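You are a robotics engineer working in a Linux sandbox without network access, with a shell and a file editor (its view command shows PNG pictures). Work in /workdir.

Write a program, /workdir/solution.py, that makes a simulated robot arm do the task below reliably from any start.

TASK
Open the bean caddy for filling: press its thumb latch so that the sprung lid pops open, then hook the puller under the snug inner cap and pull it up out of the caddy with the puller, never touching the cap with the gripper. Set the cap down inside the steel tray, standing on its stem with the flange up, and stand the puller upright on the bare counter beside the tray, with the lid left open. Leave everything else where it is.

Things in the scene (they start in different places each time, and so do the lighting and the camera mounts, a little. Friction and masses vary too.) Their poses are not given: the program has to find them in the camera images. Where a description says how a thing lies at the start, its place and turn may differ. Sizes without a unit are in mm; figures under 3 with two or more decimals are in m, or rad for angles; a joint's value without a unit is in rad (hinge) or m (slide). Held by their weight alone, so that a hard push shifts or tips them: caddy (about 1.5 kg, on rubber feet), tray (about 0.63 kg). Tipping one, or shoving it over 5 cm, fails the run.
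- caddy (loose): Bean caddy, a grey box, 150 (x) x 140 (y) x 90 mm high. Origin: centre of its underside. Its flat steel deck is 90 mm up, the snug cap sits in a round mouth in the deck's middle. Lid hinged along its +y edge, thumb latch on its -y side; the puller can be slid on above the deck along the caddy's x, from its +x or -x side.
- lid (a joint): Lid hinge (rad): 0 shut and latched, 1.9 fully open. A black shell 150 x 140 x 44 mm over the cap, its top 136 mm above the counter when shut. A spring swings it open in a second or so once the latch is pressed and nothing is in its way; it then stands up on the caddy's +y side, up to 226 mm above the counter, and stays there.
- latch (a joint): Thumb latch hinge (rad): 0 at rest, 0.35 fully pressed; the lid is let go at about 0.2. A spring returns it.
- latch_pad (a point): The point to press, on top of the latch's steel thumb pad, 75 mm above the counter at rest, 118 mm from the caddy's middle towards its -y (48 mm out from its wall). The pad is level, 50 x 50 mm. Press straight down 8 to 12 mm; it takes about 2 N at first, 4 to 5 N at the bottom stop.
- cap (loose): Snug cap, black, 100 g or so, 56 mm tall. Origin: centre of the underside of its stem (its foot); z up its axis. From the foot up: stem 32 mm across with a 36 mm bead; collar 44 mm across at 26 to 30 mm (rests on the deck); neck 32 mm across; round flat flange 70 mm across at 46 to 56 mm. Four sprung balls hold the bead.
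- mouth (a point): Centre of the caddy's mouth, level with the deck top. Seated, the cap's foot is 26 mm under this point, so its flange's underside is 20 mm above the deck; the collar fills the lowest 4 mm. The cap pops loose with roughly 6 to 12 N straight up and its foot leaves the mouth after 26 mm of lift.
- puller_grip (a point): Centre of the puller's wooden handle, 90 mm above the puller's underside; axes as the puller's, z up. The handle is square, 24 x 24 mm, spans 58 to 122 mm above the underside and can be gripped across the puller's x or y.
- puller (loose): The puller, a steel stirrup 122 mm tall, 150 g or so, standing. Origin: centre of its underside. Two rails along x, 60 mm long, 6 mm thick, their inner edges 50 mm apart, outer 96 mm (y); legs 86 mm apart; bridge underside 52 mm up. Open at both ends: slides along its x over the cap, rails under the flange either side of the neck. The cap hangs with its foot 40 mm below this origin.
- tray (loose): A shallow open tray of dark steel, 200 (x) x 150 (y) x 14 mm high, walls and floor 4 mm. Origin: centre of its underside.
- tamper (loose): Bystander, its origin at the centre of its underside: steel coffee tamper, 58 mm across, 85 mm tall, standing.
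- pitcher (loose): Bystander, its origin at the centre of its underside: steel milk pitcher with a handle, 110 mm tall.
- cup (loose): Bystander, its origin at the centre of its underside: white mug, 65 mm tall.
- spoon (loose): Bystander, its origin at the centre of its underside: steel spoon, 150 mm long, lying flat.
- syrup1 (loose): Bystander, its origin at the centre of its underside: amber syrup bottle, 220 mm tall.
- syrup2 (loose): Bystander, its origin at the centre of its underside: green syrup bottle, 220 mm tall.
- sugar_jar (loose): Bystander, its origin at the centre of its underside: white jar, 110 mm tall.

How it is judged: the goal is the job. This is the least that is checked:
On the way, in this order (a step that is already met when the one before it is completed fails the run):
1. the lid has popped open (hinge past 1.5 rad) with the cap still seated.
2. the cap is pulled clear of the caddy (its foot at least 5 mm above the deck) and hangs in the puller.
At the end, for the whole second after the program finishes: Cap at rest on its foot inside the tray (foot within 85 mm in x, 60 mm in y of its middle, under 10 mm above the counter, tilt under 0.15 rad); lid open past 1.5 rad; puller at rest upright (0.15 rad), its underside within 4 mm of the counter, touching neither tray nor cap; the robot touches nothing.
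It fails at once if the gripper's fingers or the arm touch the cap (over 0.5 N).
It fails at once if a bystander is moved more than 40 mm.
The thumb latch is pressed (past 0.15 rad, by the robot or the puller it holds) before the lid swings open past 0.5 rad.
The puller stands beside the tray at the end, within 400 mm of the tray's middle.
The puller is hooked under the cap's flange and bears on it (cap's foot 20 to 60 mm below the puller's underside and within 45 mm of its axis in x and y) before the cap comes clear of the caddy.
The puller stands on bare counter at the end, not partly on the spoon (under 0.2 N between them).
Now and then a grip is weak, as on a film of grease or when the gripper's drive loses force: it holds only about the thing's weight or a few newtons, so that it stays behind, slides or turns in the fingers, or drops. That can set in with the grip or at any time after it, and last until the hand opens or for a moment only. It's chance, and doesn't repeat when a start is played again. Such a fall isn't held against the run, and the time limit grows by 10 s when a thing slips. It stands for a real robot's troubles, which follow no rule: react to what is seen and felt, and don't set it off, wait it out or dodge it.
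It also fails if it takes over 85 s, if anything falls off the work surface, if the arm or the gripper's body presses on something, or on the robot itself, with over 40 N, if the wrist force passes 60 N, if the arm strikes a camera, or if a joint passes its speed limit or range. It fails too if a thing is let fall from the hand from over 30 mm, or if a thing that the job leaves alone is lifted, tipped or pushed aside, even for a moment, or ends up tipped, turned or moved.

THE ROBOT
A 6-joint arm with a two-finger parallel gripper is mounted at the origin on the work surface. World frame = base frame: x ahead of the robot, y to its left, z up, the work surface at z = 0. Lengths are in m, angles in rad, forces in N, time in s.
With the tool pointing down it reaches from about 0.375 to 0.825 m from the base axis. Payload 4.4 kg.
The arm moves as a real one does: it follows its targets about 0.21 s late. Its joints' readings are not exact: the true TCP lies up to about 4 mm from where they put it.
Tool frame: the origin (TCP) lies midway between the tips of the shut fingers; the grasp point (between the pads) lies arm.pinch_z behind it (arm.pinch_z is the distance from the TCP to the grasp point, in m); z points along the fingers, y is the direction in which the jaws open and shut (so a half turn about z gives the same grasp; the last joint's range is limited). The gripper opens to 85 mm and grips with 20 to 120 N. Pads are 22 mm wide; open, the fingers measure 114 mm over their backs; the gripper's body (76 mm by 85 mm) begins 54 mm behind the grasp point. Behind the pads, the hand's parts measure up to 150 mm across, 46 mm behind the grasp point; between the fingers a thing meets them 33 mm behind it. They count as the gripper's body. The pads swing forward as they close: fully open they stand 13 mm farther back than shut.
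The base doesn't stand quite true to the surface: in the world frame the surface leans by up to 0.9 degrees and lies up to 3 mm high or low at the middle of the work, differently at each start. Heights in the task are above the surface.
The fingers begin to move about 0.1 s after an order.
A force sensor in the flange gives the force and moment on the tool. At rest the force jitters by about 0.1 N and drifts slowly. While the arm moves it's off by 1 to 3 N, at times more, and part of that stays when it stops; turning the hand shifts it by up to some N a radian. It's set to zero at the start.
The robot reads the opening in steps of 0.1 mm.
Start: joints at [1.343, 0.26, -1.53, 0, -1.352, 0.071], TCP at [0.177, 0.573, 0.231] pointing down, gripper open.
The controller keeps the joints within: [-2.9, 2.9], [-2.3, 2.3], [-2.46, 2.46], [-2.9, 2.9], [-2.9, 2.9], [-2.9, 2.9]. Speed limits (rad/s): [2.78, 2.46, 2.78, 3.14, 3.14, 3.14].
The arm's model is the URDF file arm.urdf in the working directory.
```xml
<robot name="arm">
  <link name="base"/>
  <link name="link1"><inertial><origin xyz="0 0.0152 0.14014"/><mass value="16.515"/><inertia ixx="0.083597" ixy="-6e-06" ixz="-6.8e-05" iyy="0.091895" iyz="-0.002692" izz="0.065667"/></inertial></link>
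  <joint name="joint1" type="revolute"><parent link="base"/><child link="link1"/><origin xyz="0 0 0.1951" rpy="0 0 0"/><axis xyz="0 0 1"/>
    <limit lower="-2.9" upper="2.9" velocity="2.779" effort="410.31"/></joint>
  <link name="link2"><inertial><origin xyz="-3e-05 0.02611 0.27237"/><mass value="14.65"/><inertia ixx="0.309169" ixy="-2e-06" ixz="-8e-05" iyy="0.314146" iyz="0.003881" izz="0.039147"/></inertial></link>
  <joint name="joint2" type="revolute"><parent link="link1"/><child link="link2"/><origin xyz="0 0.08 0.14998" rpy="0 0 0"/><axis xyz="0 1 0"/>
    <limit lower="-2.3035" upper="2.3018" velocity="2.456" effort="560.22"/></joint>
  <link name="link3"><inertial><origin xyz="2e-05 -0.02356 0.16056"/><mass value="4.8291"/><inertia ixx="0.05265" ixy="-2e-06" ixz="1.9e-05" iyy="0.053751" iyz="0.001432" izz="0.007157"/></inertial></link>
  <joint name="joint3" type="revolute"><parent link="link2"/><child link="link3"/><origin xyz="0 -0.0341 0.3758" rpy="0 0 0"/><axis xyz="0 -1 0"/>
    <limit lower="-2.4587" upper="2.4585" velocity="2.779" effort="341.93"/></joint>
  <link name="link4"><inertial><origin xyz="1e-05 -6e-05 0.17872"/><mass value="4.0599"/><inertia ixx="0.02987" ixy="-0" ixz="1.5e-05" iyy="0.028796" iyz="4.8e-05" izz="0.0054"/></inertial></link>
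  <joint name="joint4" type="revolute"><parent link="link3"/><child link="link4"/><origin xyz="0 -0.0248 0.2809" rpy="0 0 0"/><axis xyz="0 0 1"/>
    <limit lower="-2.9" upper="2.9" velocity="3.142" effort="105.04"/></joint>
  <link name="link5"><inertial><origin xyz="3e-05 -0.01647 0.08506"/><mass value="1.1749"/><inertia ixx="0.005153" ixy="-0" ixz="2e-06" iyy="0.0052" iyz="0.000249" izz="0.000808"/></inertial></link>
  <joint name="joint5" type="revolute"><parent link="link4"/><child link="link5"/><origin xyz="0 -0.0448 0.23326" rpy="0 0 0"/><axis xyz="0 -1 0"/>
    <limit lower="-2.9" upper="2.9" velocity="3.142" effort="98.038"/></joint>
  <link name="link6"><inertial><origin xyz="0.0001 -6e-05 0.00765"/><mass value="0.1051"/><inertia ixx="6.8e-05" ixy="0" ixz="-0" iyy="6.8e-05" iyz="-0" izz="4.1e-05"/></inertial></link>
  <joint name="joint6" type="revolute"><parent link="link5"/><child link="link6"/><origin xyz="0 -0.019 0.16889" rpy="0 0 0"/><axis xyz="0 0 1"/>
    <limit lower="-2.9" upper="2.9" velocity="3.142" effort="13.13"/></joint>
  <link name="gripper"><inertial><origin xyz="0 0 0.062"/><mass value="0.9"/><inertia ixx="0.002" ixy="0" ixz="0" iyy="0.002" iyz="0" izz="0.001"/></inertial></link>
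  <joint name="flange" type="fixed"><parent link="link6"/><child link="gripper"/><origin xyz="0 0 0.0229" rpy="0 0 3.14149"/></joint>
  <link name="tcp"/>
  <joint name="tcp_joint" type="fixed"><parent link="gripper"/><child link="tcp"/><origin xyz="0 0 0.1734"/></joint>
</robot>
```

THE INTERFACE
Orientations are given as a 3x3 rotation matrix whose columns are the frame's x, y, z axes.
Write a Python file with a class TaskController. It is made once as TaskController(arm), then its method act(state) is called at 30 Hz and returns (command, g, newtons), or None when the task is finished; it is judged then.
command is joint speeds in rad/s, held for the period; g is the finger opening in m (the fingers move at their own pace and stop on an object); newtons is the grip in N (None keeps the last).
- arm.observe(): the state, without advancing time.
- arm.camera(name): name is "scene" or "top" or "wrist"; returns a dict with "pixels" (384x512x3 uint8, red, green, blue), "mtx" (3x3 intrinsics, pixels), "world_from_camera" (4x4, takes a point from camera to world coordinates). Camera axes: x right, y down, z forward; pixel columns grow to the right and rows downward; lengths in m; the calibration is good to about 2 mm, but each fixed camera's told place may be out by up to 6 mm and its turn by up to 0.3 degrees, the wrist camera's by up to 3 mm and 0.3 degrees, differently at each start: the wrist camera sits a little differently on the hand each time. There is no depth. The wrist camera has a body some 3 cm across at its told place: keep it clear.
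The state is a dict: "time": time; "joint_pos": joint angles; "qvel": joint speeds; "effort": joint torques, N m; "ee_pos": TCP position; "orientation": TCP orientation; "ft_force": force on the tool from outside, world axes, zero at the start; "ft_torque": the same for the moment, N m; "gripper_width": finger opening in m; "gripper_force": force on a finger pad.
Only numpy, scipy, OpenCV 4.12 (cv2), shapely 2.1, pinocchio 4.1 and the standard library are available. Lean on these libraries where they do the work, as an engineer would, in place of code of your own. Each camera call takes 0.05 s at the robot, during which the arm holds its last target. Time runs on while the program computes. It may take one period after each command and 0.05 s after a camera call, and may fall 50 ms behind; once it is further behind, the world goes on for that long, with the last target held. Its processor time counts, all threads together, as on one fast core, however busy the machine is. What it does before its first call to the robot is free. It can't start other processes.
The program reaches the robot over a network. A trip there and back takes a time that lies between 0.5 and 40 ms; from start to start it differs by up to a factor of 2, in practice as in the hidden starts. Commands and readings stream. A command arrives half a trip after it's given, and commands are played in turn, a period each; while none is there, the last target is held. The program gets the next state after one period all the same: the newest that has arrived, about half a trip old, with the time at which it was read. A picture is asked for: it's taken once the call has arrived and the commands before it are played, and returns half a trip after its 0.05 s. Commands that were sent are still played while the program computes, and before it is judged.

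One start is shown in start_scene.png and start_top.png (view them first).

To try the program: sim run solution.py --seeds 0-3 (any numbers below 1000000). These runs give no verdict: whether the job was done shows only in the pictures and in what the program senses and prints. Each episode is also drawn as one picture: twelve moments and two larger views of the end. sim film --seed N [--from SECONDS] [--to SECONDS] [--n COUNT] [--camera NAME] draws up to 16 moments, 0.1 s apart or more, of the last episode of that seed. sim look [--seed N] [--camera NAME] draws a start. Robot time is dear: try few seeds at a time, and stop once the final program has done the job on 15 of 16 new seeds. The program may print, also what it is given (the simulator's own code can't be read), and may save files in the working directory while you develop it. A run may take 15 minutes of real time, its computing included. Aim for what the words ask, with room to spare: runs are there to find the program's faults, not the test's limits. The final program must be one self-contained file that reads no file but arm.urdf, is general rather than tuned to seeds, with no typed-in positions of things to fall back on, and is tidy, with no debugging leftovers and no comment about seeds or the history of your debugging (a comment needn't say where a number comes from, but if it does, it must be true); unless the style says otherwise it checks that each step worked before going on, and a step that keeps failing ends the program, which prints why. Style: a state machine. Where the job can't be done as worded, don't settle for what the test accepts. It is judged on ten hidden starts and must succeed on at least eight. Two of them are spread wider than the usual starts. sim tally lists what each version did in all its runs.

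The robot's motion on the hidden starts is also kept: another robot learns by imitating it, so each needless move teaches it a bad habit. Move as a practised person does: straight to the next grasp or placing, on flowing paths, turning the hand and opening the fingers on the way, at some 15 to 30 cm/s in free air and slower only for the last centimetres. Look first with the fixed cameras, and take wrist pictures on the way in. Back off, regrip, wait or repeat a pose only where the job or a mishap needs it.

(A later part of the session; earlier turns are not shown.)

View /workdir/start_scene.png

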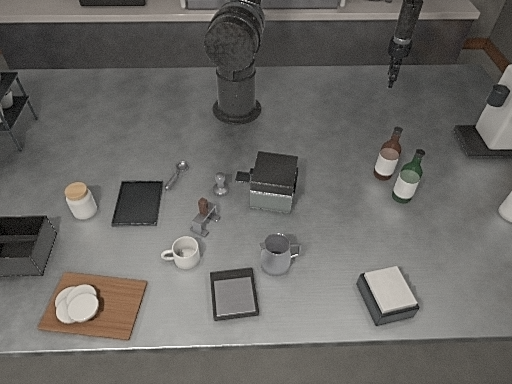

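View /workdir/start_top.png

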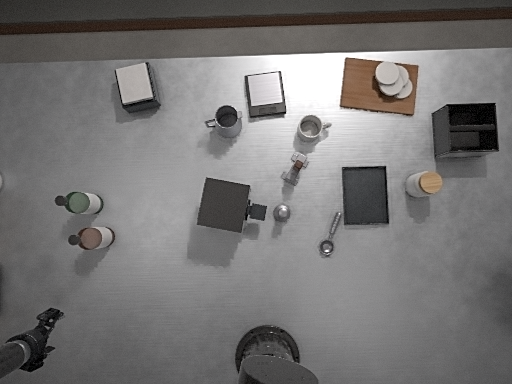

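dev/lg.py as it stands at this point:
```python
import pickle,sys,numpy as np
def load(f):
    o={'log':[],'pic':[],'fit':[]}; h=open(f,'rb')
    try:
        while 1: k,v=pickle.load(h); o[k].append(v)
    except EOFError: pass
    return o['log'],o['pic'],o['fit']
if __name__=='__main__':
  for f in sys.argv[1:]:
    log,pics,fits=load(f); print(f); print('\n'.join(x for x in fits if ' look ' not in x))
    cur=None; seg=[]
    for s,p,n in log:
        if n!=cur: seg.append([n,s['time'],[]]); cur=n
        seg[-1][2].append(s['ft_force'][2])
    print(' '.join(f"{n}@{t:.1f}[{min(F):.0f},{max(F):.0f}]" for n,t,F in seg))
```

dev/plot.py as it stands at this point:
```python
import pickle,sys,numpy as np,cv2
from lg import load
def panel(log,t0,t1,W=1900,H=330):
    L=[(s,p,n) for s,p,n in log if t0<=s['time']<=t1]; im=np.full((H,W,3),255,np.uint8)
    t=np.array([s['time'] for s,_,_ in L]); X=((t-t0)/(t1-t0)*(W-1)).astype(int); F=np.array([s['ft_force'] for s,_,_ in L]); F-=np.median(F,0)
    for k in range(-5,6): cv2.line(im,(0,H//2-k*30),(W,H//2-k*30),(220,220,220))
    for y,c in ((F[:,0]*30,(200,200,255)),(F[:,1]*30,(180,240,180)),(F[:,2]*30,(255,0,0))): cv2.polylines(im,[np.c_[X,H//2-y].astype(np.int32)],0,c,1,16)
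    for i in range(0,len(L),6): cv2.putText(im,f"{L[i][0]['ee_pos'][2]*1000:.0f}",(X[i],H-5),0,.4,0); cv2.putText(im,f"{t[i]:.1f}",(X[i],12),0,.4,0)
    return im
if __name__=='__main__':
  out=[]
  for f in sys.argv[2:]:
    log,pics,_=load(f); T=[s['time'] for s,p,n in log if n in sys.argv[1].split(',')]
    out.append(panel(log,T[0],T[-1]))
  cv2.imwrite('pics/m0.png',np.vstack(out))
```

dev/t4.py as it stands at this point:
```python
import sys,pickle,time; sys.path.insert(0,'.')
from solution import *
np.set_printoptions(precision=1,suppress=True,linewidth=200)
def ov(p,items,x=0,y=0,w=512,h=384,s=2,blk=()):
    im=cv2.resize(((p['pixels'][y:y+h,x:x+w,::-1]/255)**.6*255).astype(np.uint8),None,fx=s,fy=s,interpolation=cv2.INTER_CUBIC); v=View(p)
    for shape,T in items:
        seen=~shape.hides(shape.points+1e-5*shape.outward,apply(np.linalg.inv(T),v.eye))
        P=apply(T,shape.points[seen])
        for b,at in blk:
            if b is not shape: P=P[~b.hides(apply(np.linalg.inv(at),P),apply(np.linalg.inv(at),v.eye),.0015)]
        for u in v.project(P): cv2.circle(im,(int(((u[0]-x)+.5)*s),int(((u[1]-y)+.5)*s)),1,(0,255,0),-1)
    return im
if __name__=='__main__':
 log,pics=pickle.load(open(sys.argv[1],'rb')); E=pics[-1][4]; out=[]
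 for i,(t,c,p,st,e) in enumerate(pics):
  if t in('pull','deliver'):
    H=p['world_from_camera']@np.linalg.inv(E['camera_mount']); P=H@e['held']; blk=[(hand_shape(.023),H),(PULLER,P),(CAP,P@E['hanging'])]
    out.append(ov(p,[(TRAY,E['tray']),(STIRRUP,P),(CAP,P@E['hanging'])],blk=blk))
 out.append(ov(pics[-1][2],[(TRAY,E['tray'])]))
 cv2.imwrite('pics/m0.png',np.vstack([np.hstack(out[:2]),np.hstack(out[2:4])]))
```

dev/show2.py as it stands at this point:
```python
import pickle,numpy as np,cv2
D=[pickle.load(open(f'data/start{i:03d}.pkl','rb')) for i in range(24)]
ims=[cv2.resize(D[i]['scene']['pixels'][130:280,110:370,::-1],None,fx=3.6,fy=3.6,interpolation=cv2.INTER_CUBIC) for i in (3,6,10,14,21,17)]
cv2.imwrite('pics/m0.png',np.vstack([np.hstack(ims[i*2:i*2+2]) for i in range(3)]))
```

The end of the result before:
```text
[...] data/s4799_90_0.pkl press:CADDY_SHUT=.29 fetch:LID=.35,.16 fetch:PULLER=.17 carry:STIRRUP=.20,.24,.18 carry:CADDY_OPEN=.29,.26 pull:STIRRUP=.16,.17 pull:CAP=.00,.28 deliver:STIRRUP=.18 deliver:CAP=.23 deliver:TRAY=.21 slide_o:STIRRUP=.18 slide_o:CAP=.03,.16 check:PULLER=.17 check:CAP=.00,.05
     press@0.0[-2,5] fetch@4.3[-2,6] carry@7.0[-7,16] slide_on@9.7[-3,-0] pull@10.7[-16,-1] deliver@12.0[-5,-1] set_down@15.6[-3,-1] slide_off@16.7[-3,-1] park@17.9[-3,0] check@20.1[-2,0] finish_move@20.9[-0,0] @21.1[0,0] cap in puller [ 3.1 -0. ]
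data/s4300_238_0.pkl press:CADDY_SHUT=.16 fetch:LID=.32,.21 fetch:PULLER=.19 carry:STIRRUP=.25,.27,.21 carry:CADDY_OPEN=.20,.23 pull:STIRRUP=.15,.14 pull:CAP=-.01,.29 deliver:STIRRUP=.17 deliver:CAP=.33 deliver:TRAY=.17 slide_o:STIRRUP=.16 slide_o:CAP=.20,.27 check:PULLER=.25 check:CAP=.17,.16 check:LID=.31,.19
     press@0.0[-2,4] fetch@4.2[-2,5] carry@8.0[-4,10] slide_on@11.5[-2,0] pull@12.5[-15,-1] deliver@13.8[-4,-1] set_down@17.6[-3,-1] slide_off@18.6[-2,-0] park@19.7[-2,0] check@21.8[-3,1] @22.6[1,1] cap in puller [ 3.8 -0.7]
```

```bash
cd /workdir; cat > dev/sd.py <<'E'
import sys; sys.path.insert(0,'dev'); sys.path.insert(0,'.')
from lg import *; import cv2
from plot import panel
out=[]
for f in sys.argv[1:]:
    log,pics,fits=load(f); T=[s['time'] for s,p,n in log if n=='set_down']; im=panel(log,T[0]-.3,T[0]+2.6,950,300); cv2.putText(im,f,(5,30),0,.5,0); out.append(im)
    print(f,*[x for x in fits if 'slide_off CAP' in x or 'TRAY' in x and 'look' not in x or 'check PULLER' in x or 'OPEN' in x],sep='\n  ')
if len(out)%2: out.append(out[0]*0)
cv2.imwrite('pics/m0.png',np.vstack([np.hstack(out[i:i+2]) for i in range(0,len(out),2)]))
E
python3 dev/sd.py $(grep -o 'data/s.*pkl' /tmp/out.txt)
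cat > dev/ends.py <<'E'
import sys,cv2,numpy as np
ims=[cv2.resize(cv2.imread(f)[675:],None,fx=.8,fy=.8,interpolation=cv2.INTER_AREA) for f in sys.argv[1:]]
if len(ims)%2: ims.append(ims[0]*0)
cv2.imwrite('pics/m1.png',np.vstack([np.hstack(ims[i:i+2]) for i in range(0,len(ims),2)]))
E
python3 dev/ends.py $(grep -o '/workdir/pics.*png' /tmp/out.txt)
```

View /workdir/pics/m0.png

View /workdir/pics/m1.png

```text
data/s4424_160_0.pkl
  9.9 carry CADDY_OPEN c=0.31 d=[-0.5  0.7  3.3] z=-1.6
  10.7 carry CADDY_OPEN c=0.29 d=[ 0.2 -0.5 -3. ] z=-4.5
  15.2 deliver TRAY c=0.21 d=[ 5.5 -1.4  2.3] z=-3.2
  17.7 slide_off CAP c=0.04 d=[1.  1.1 0. ] z=-1.6
  17.7 slide_off CAP c=0.13 d=[0.9 1.4 0. ] z=3.5
  21.1 check PULLER c=0.20 d=[0.7 0.3 0.4] z=-0.0
data/s4407_218_0.pkl
  10.5 carry CADDY_OPEN c=0.26 d=[1.8 1.8 2. ] z=-3.7
  11.3 carry CADDY_OPEN c=0.24 d=[-0.2 -0.3 -0.4] z=-4.0
  16.5 deliver TRAY c=0.17 d=[-5.6  4.3 -2.5] z=-8.0
  18.9 slide_off CAP c=0.16 d=[ 0.3 -0.   0. ] z=-4.3
  18.9 slide_off CAP c=0.03 d=[-3.1  2.2  0. ] z=3.3
  21.2 slide_off CAP c=-0.01 d=[-2.   1.3  0. ] z=-12.7
  21.2 slide_off CAP c=0.17 d=[ 2.  -1.5  0. ] z=-6.3
  24.8 check PULLER c=0.21 d=[-0.2 -1.6 -2.7] z=-11.9
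data/s4807_84_0.pkl
  9.9 carry CADDY_OPEN c=0.29 d=[ 0.1 -0.3  2.6] z=3.7
  10.7 carry CADDY_OPEN c=0.25 d=[ 0.3 -0.3 -0.5] z=3.2
  15.2 deliver TRAY c=0.17 d=[-2.3  0.7 -2.6] z=-1.5
  17.8 slide_off CAP c=-0.01 d=[-1.5 -1.7 -0. ] z=3.5
  17.8 slide_off CAP c=0.18 d=[2.  0.4 0. ] z=7.2
  21.3 check PULLER c=0.15 d=[ 0.3  1.5 -2.8] z=-0.7
data/s4186_15_0.pkl
  9.6 carry CADDY_OPEN c=0.28 d=[-0.8 -0.6  0.3] z=0.0
  10.4 carry CADDY_OPEN c=0.23 d=[ 0.1 -0.2  0.5] z=0.5
  15.7 deliver TRAY c=0.21 d=[1.4 2.8 1.7] z=0.3
  18.6 slide_off CAP c=0.18 d=[ 4.4  0.4 -0. ] z=-12.2
  18.6 slide_off CAP c=0.27 d=[ 0.5 -0.6  0. ] z=-2.2
  22.2 check PULLER c=0.16 d=[-1.5 -1.6 -5.4] z=-10.6
data/s4688_358_0.pkl
  10.0 carry CADDY_OPEN c=0.25 d=[-2.8  2.5  3.1] z=-2.6
  10.8 carry CADDY_OPEN c=0.24 d=[ 0.4 -1.6  1.3] z=-1.4
  16.1 deliver TRAY c=0.26 d=[ 1.8 -3.9  7.4] z=5.6
  18.8 slide_off CAP c=0.02 d=[ 2.4 -1.6  0. ] z=-8.6
  18.8 slide_off CAP c=0.18 d=[0.5 0.  0. ] z=1.3
  22.3 check PULLER c=0.18 d=[ 0.1 -0.6 -0.8] z=-2.6
data/s4533_318_0.pkl
  9.7 carry CADDY_OPEN c=0.29 d=[-0.3  2.5  0.2] z=-6.3
  10.5 carry CADDY_OPEN c=0.29 d=[ 0.2 -1.2  1.1] z=-5.2
  15.4 deliver TRAY c=0.19 d=[ 7.3  9.1 -0. ] z=-2.2
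  18.0 slide_off CAP c=0.01 d=[-0.6 -0.6  0. ] z=-2.9
  18.0 slide_off CAP c=0.14 d=[-0.3  0.8  0. ] z=3.4
  21.4 check PULLER c=0.19 d=[0.  0.5 0.1] z=-0.1
data/s4799_90_0.pkl
  8.6 carry CADDY_OPEN c=0.29 d=[-2.2 -3.1  1.3] z=-1.6
  9.4 carry CADDY_OPEN c=0.26 d=[-0.4 -0.7  0.6] z=-1.0
  14.5 deliver TRAY c=0.21 d=[-3.6 -0.4 -4.5] z=-6.7
  17.3 slide_off CAP c=0.03 d=[ 0.1  0.5 -0. ] z=-5.9
  17.3 slide_off CAP c=0.16 d=[ 2.1 -0.8  0. ] z=-0.4
  20.9 check PULLER c=0.17 d=[ 1.2 -0.3 -1.2] z=-5.4
data/s4300_238_0.pkl
  10.4 carry CADDY_OPEN c=0.20 d=[-4.7  2.2  6. ] z=-7.5
  11.2 carry CADDY_OPEN c=0.23 d=[ 1.2 -2.6 -0.1] z=-7.6
  16.6 deliver TRAY c=0.17 d=[ 1.4 -2.5 -4.3] z=-8.1
  19.1 slide_off CAP c=0.20 d=[ 4.6  1.  -0. ] z=-10.8
  19.1 slide_off CAP c=0.27 d=[ 0.5 -0.3  0. ] z=-0.0
  22.6 check PULLER c=0.25 d=[-1.9 -1.3 -2.8] z=-7.2
```

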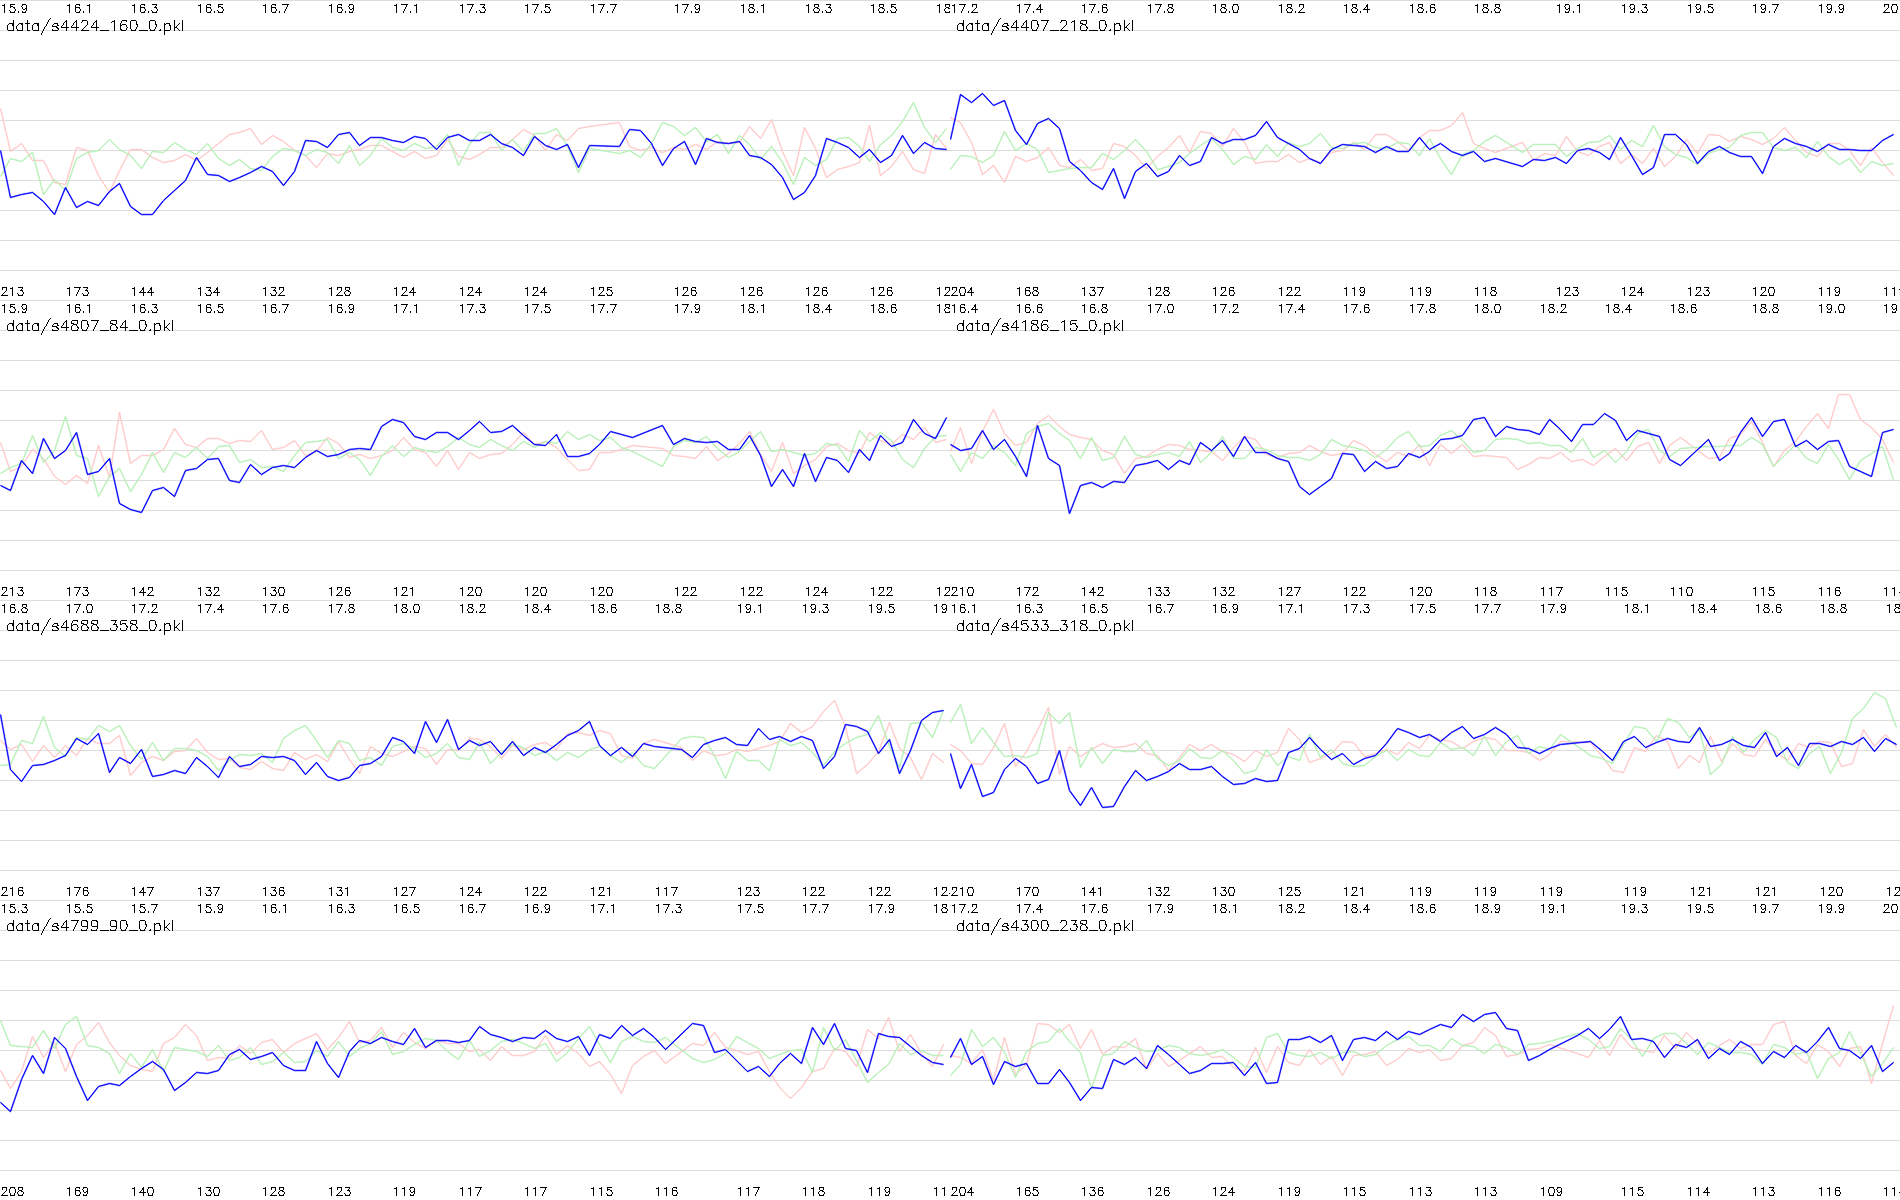

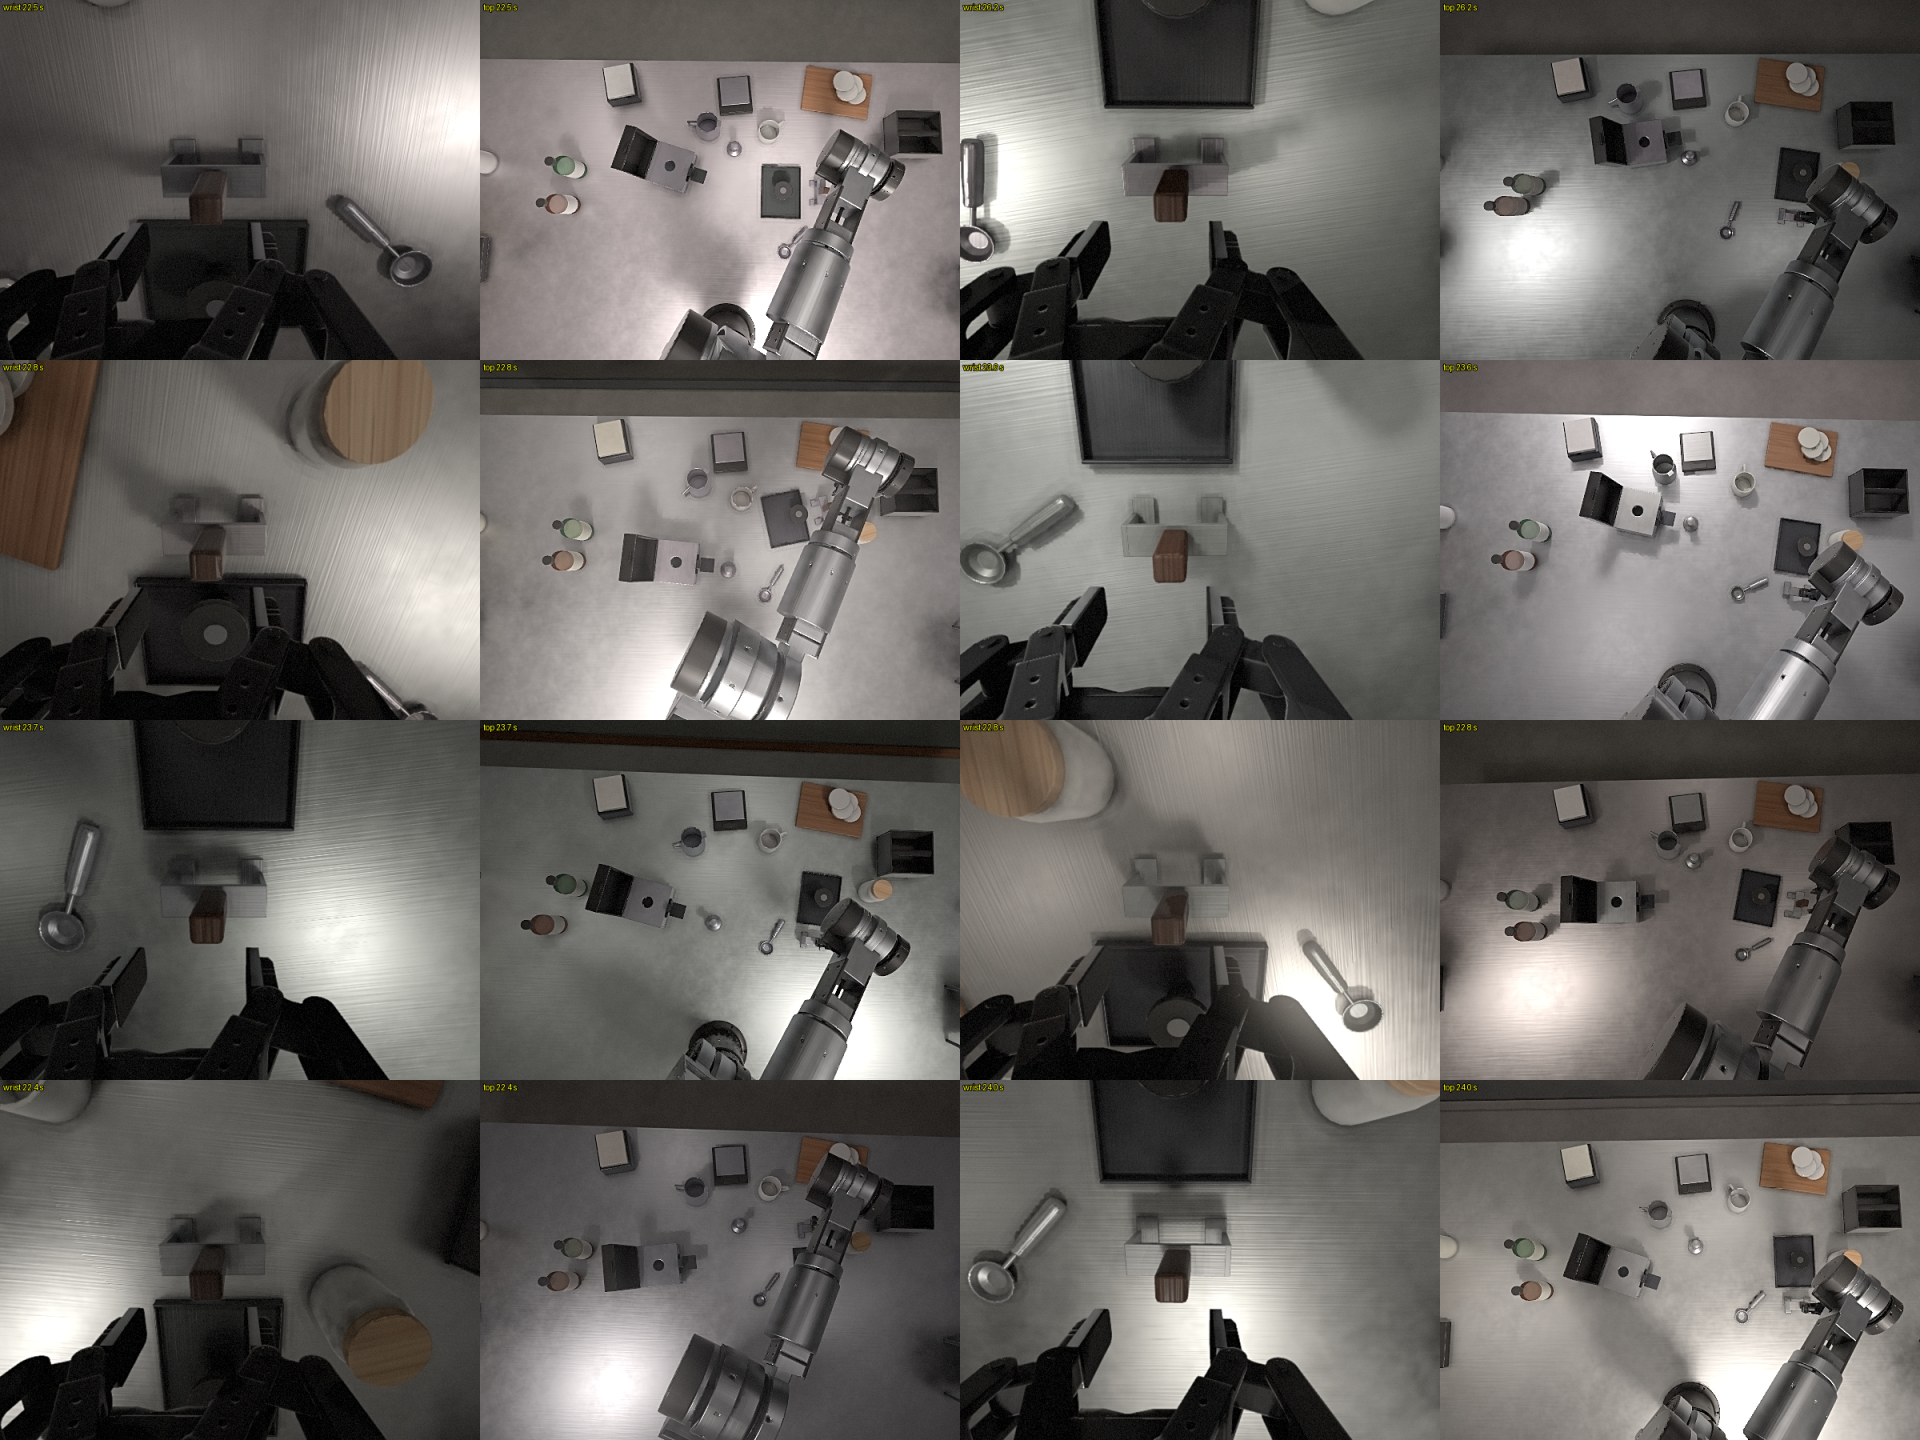

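```bash
cd /workdir; cat > dev/t7.py <<'E'
import sys,glob; sys.path.insert(0,'dev')
from t4 import *; from lg import load
HS=hand_shape(.023)
def variant(boxes,discs,drop=None,step=6):
    S=Shape(boxes,discs,step)
    if drop is not None:
        k=~drop(S.points*1000); S.points,S.tangents,S.outward=S.points[k],S.tangents[k],S.outward[k]
    return S
B=[(-75,75,-70,70,0,90),PAD_BOX]; D=[(34.6,110,120),(12,119,120.5)]
V={'full':CADDY_OPEN,'nohinge':variant(B,D,lambda p:p[:,1]>69.9),'nohinge,padin':variant(B,D,lambda p:(p[:,1]>69.9)|(abs(p[:,1]+85.3)<.1)|(p[:,2]<1)),
 'dense':variant([(-74.7,74.7,-69.7,69.7,0,90),PAD_BOX],D,lambda p:(p[:,1]>69.6)|(abs(p[:,1]+85.3)<.1)|(p[:,2]<1),3)}
R={k:[] for k in V}; out=[]
for f in sorted(glob.glob('data/s4*.pkl')):
    log,pics,fits=load(f); L=[s for s,p,n in log if n=='pull']
    if not L: continue
    F=np.array([s['ft_force'][2] for s in L]); i=np.argmax(F<np.median(F[:5])-2.5); E=[p for p in pics if p[0]=='pull'][0][4]
    truth=(L[i]['ee_pos'][2]+L[i-1]['ee_pos'][2])/2-E['held'][2,3]-.104
    P=[p for p in pics if p[0]=='carry'][1:3]; vs=[]
    for t,c,p,st,e in P:
        v=View(p); H=v.T@np.linalg.inv(e['camera_mount']); v.blockers=[(HS,H),(PULLER,H@E['held'])]; vs.append(v)
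    G=P[0][4]['caddy']; s=f"{f} truth {truth*1000:.1f} shut {(G[2,3]-truth)*1000:.1f} gap {(L[i]['ee_pos'][2]-L[0]['ee_pos'][2])*1000:.1f}|"
    for k,S in V.items():
        X=[fit(S,G,w,(.006,.006,.006,0,0,.02))[0] for w in (vs[:1],vs[1:],vs)]; r=[(x[2,3]-truth)*1000 for x in X]; R[k].append(r); s+=f' {np.array(r)}'
    print(s)
    if len(out)<6: out.append(ov(P[1][2],[(CADDY_OPEN,E['caddy'])],90,0,320,230,2,vs[1].blockers))
for k in V: print(k,np.mean(R[k],0),np.std(R[k],0))
cv2.imwrite('pics/m0.png',np.vstack([np.hstack(out[:3]),np.hstack(out[3:])]))
E
OMP_NUM_THREADS=1 python3 dev/t7.py
```

View /workdir/pics/m0.png

```text
data/s4186_15_0.pkl truth 3.6 shut -3.8 gap 8.5| [-3.5 -3.4 -2.3] [-3.4 -3.2 -3.2] [-3.2 -3.1 -3.1] [-2.6 -2.7 -2.6]
data/s4300_238_0.pkl truth -5.3 shut -8.2 gap 8.0| [-2.2 -2.4 -2.5] [-5.6 -3.4 -3.3] [-5.6 -3.3 -3.3] [-5.6 -3.3 -3.4]
data/s4363_206_0.pkl truth -0.1 shut -2.8 gap 8.2| [-2.2 -2.6 -2.4] [-2.8 -3.1 -3. ] [-2.8 -3.  -2.9] [-2.2 -2.8 -2.5]
data/s4385_298_0.pkl truth 0.2 shut -5.6 gap 8.6| [-2.5 -3.  -2.4] [-1.7 -2.7 -2.2] [-1.7 -2.7 -2.3] [-0.7 -2.  -1.4]
data/s4407_218_0.pkl truth -2.6 shut -3.0 gap 8.7| [-1.  -1.4 -1.3] [-1.4 -1.9 -1.5] [-1.5 -1.9 -1.6] [-0.7 -1.2 -0.8]
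data/s4424_160_0.pkl truth -1.1 shut -3.7 gap 9.0| [-0.5 -3.4 -1.3] [-3.  -3.2 -3. ] [-2.5 -2.9 -2.7] [-1.7 -1.9 -1.8]
data/s4458_268_0.pkl truth -1.4 shut -5.1 gap 8.3| [-2.4 -2.8 -2.7] [-2.8 -2.9 -2.8] [-2.6 -2.9 -2.7] [-2.4 -2.3 -2.3]
data/s4482_50_0.pkl truth 5.0 shut -3.4 gap 8.3| [-5.  -2.5 -2.6] [-5.5 -3.3 -3.3] [-4.3 -3.2 -3.1] [-4.1 -2.6 -2.7]
data/s4533_318_0.pkl truth -2.7 shut -3.8 gap 8.1| [-3.6 -2.5 -1.3] [-2.5 -1.5 -1.7] [-2.6 -1.2 -1. ] [-2.3 -0.4 -1.8]
data/s4688_358_0.pkl truth -0.3 shut -5.5 gap 6.7| [-2.4 -1.3 -2.3] [-4.4 -2.6 -2.9] [-4.3 -2.4 -2.7] [-4.3 -1.5 -2.5]
data/s4799_90_0.pkl truth 1.8 shut -4.6 gap 8.3| [-3.3 -2.7 -2.7] [-4.4 -2.8 -2.6] [-4.6 -2.6 -2.4] [-4.8 -2.4 -2. ]
data/s4807_84_0.pkl truth 7.7 shut -6.7 gap 10.1| [-4.  -4.6 -3. ] [-6.4 -5.4 -5.6] [-5.8 -5.3 -5.2] [-5.8 -5.4 -5.2]
full [-2.7 -2.7 -2.2] [1.2 0.8 0.6]
nohinge [-3.7 -3.  -2.9] [1.5 0.9 1. ]
nohinge,padin [-3.5 -2.9 -2.8] [1.4 0.9 1. ]
dense [-3.1 -2.4 -2.4] [1.7 1.2 1.1]
```

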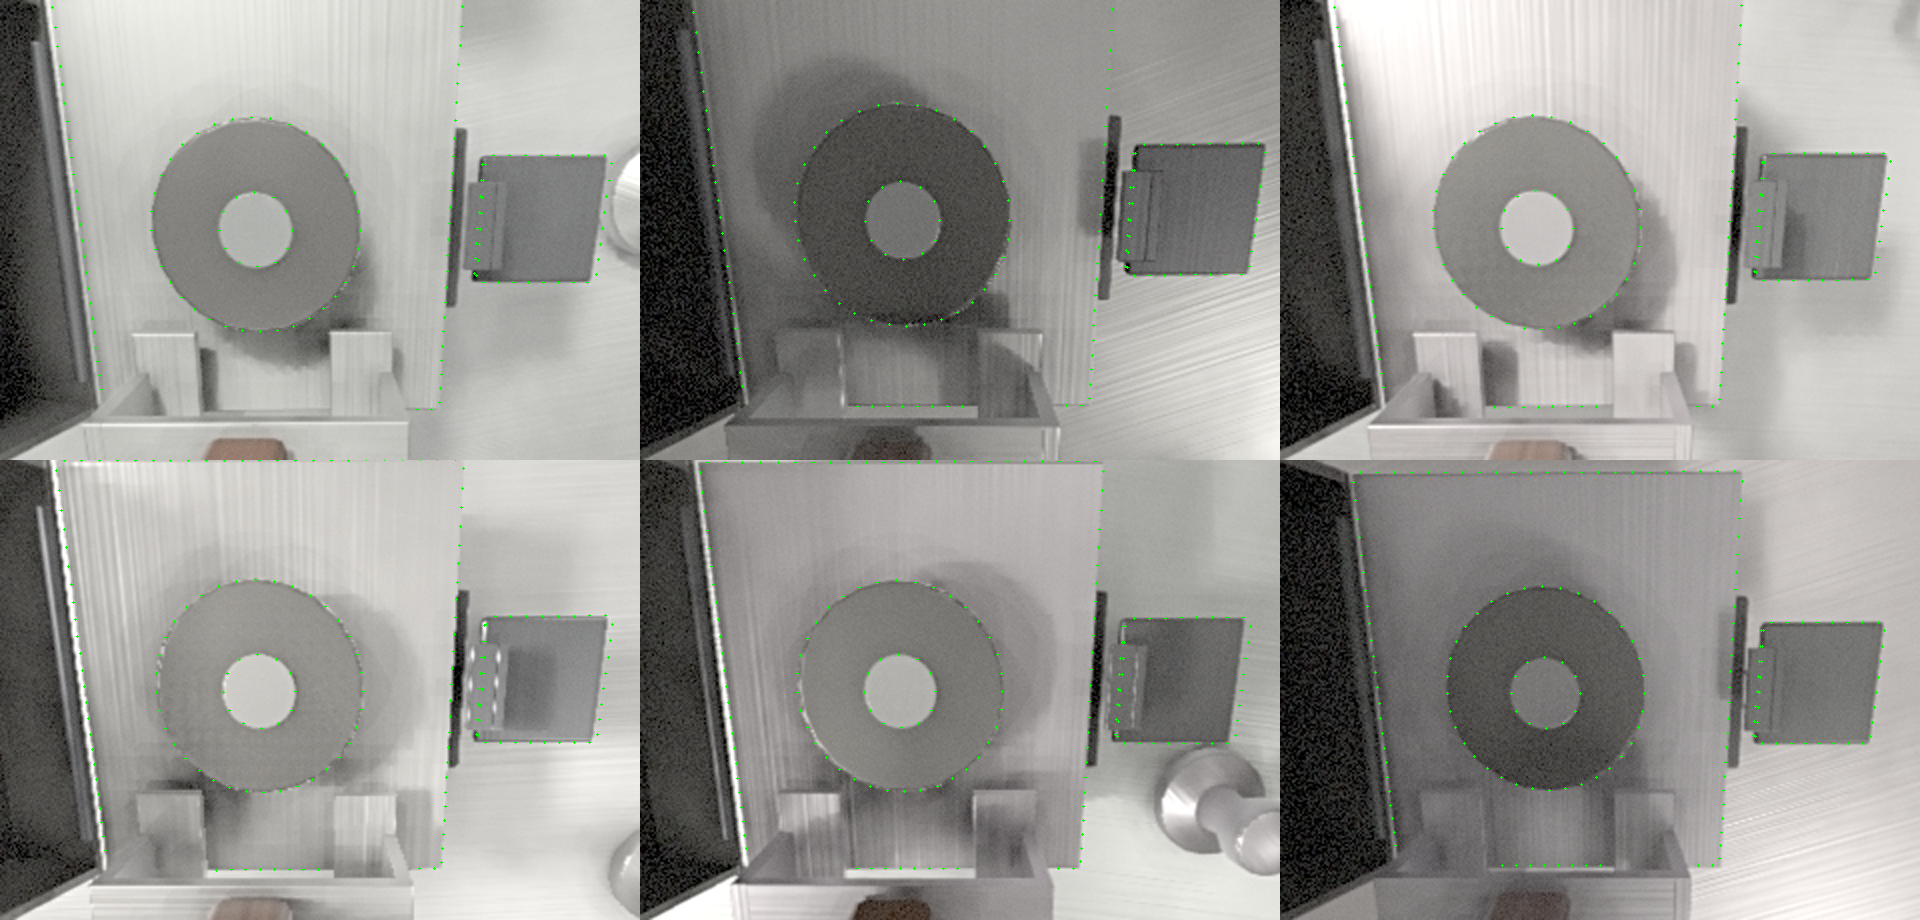

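```bash
cd /workdir; cat > dev/t8.py <<'E'
import sys,glob; sys.path.insert(0,'dev')
from lg import *
np.set_printoptions(precision=1,suppress=True,linewidth=200)
A=[];Z=[]
for f in sorted(glob.glob('data/s4*.pkl')):
    log,pics,fits=load(f); L=[s for s,p,n in log if n=='pull']
    F=np.array([s['ft_force'][2] for s in L]); z=np.array([s['ee_pos'][2] for s in L]); i=np.argmax(F<np.median(F[:5])-2.5)
    A.append(F[i-10:i+12]-np.median(F[i-12:i-6])); Z.append((z[i-10:i+12]-z[i])*1000)
print(np.array(A)); print(np.mean(A,0)); print(np.mean(Z,0))
E
python3 dev/t8.py
```

```text
[[  0.   -0.1   0.5   0.2   0.1   0.1  -0.1   0.2  -0.5  -2.1 -11.   -8.3  -5.5  -3.8  -4.3  -1.3  -0.   -0.5  -0.2  -0.7  -1.1  -1. ]
 [ -0.1   0.2   0.3  -0.2   0.   -0.4   0.1  -0.1  -0.3  -1.3  -2.2  -2.  -13.8  -5.5  -3.6  -5.1  -4.6  -2.7  -1.6  -0.3  -1.2  -1.9]
 [  0.2   0.1  -0.3  -0.1  -0.1  -0.1  -0.   -0.1   0.4  -1.1  -6.6 -14.9  -0.8  -6.1  -5.3  -0.9  -0.6  -0.8  -1.   -1.4  -2.1  -1.7]
 [  0.2   0.2  -0.1  -0.   -0.3  -0.2  -0.   -0.7  -0.4  -1.5 -14.9  -3.9  -4.7  -4.9  -4.7  -1.1  -0.6  -1.4  -1.   -1.2  -1.7  -1.5]
 [  0.   -0.3  -0.   -0.2  -0.3   0.   -0.9  -0.7  -0.9  -1.3  -3.1 -14.5  -8.8  -5.9  -5.1  -5.3  -0.5  -1.1  -1.4  -1.2  -1.5  -2.1]
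 [  0.2   0.7  -0.3  -0.5  -0.6  -0.6  -0.7  -0.8  -0.3  -1.7 -11.6 -12.9  -3.5  -1.6  -6.2  -3.3  -1.4  -0.9  -0.8  -1.5  -1.9  -2.4]
 [ -0.5  -0.    0.1  -0.1   0.   -0.2  -0.7  -0.8  -1.1  -3.  -16.9 -10.8  -1.4  -0.5  -6.5  -0.9  -1.3  -0.8  -1.6  -1.9  -2.   -2.4]
 [  0.2   0.1  -0.7  -0.1  -0.6  -0.3  -0.7  -0.8  -1.   -2.  -10.7 -10.7  -5.1  -5.1  -5.7  -1.   -1.8  -1.   -0.6  -1.7  -1.5  -1.6]
 [ -0.    0.1   0.   -0.4  -0.3   0.2   0.    0.1  -0.1  -1.6  -2.5 -17.   -8.9  -0.8  -6.4  -4.5  -3.1  -1.4  -1.8  -1.2  -1.2  -1.2]
 [  0.2  -0.2  -0.2   0.2   0.1  -0.1  -0.6  -0.5  -1.6  -2.1  -4.4  -3.1 -11.3 -13.1  -1.5  -3.3  -5.7  -3.1  -1.4  -2.2  -1.6  -1.9]
 [ -0.3  -0.1   0.5   0.2  -0.   -0.6  -0.3   0.3  -0.5  -1.3 -13.8  -8.   -5.4  -4.5  -4.9  -2.    0.1  -0.9  -1.   -0.9  -1.1  -1.6]
 [ -0.1  -0.3   0.1   0.1  -0.6  -0.5  -0.1  -1.5  -1.6  -2.6  -6.9 -13.5  -5.2  -5.4  -6.2  -5.7  -4.7  -3.6  -2.7  -2.2  -3.4  -2.3]]
[  0.    0.   -0.   -0.1  -0.2  -0.2  -0.3  -0.4  -0.7  -1.8  -8.7 -10.   -6.2  -4.8  -5.   -2.8  -2.   -1.5  -1.3  -1.4  -1.7  -1.8]
[-7.7 -7.3 -6.8 -6.3 -5.6 -4.9 -4.2 -3.3 -2.3 -1.2  0.   1.2  2.5  3.8  5.3  8.2  9.6 10.8 11.6 12.5 13.5 14.6]
```

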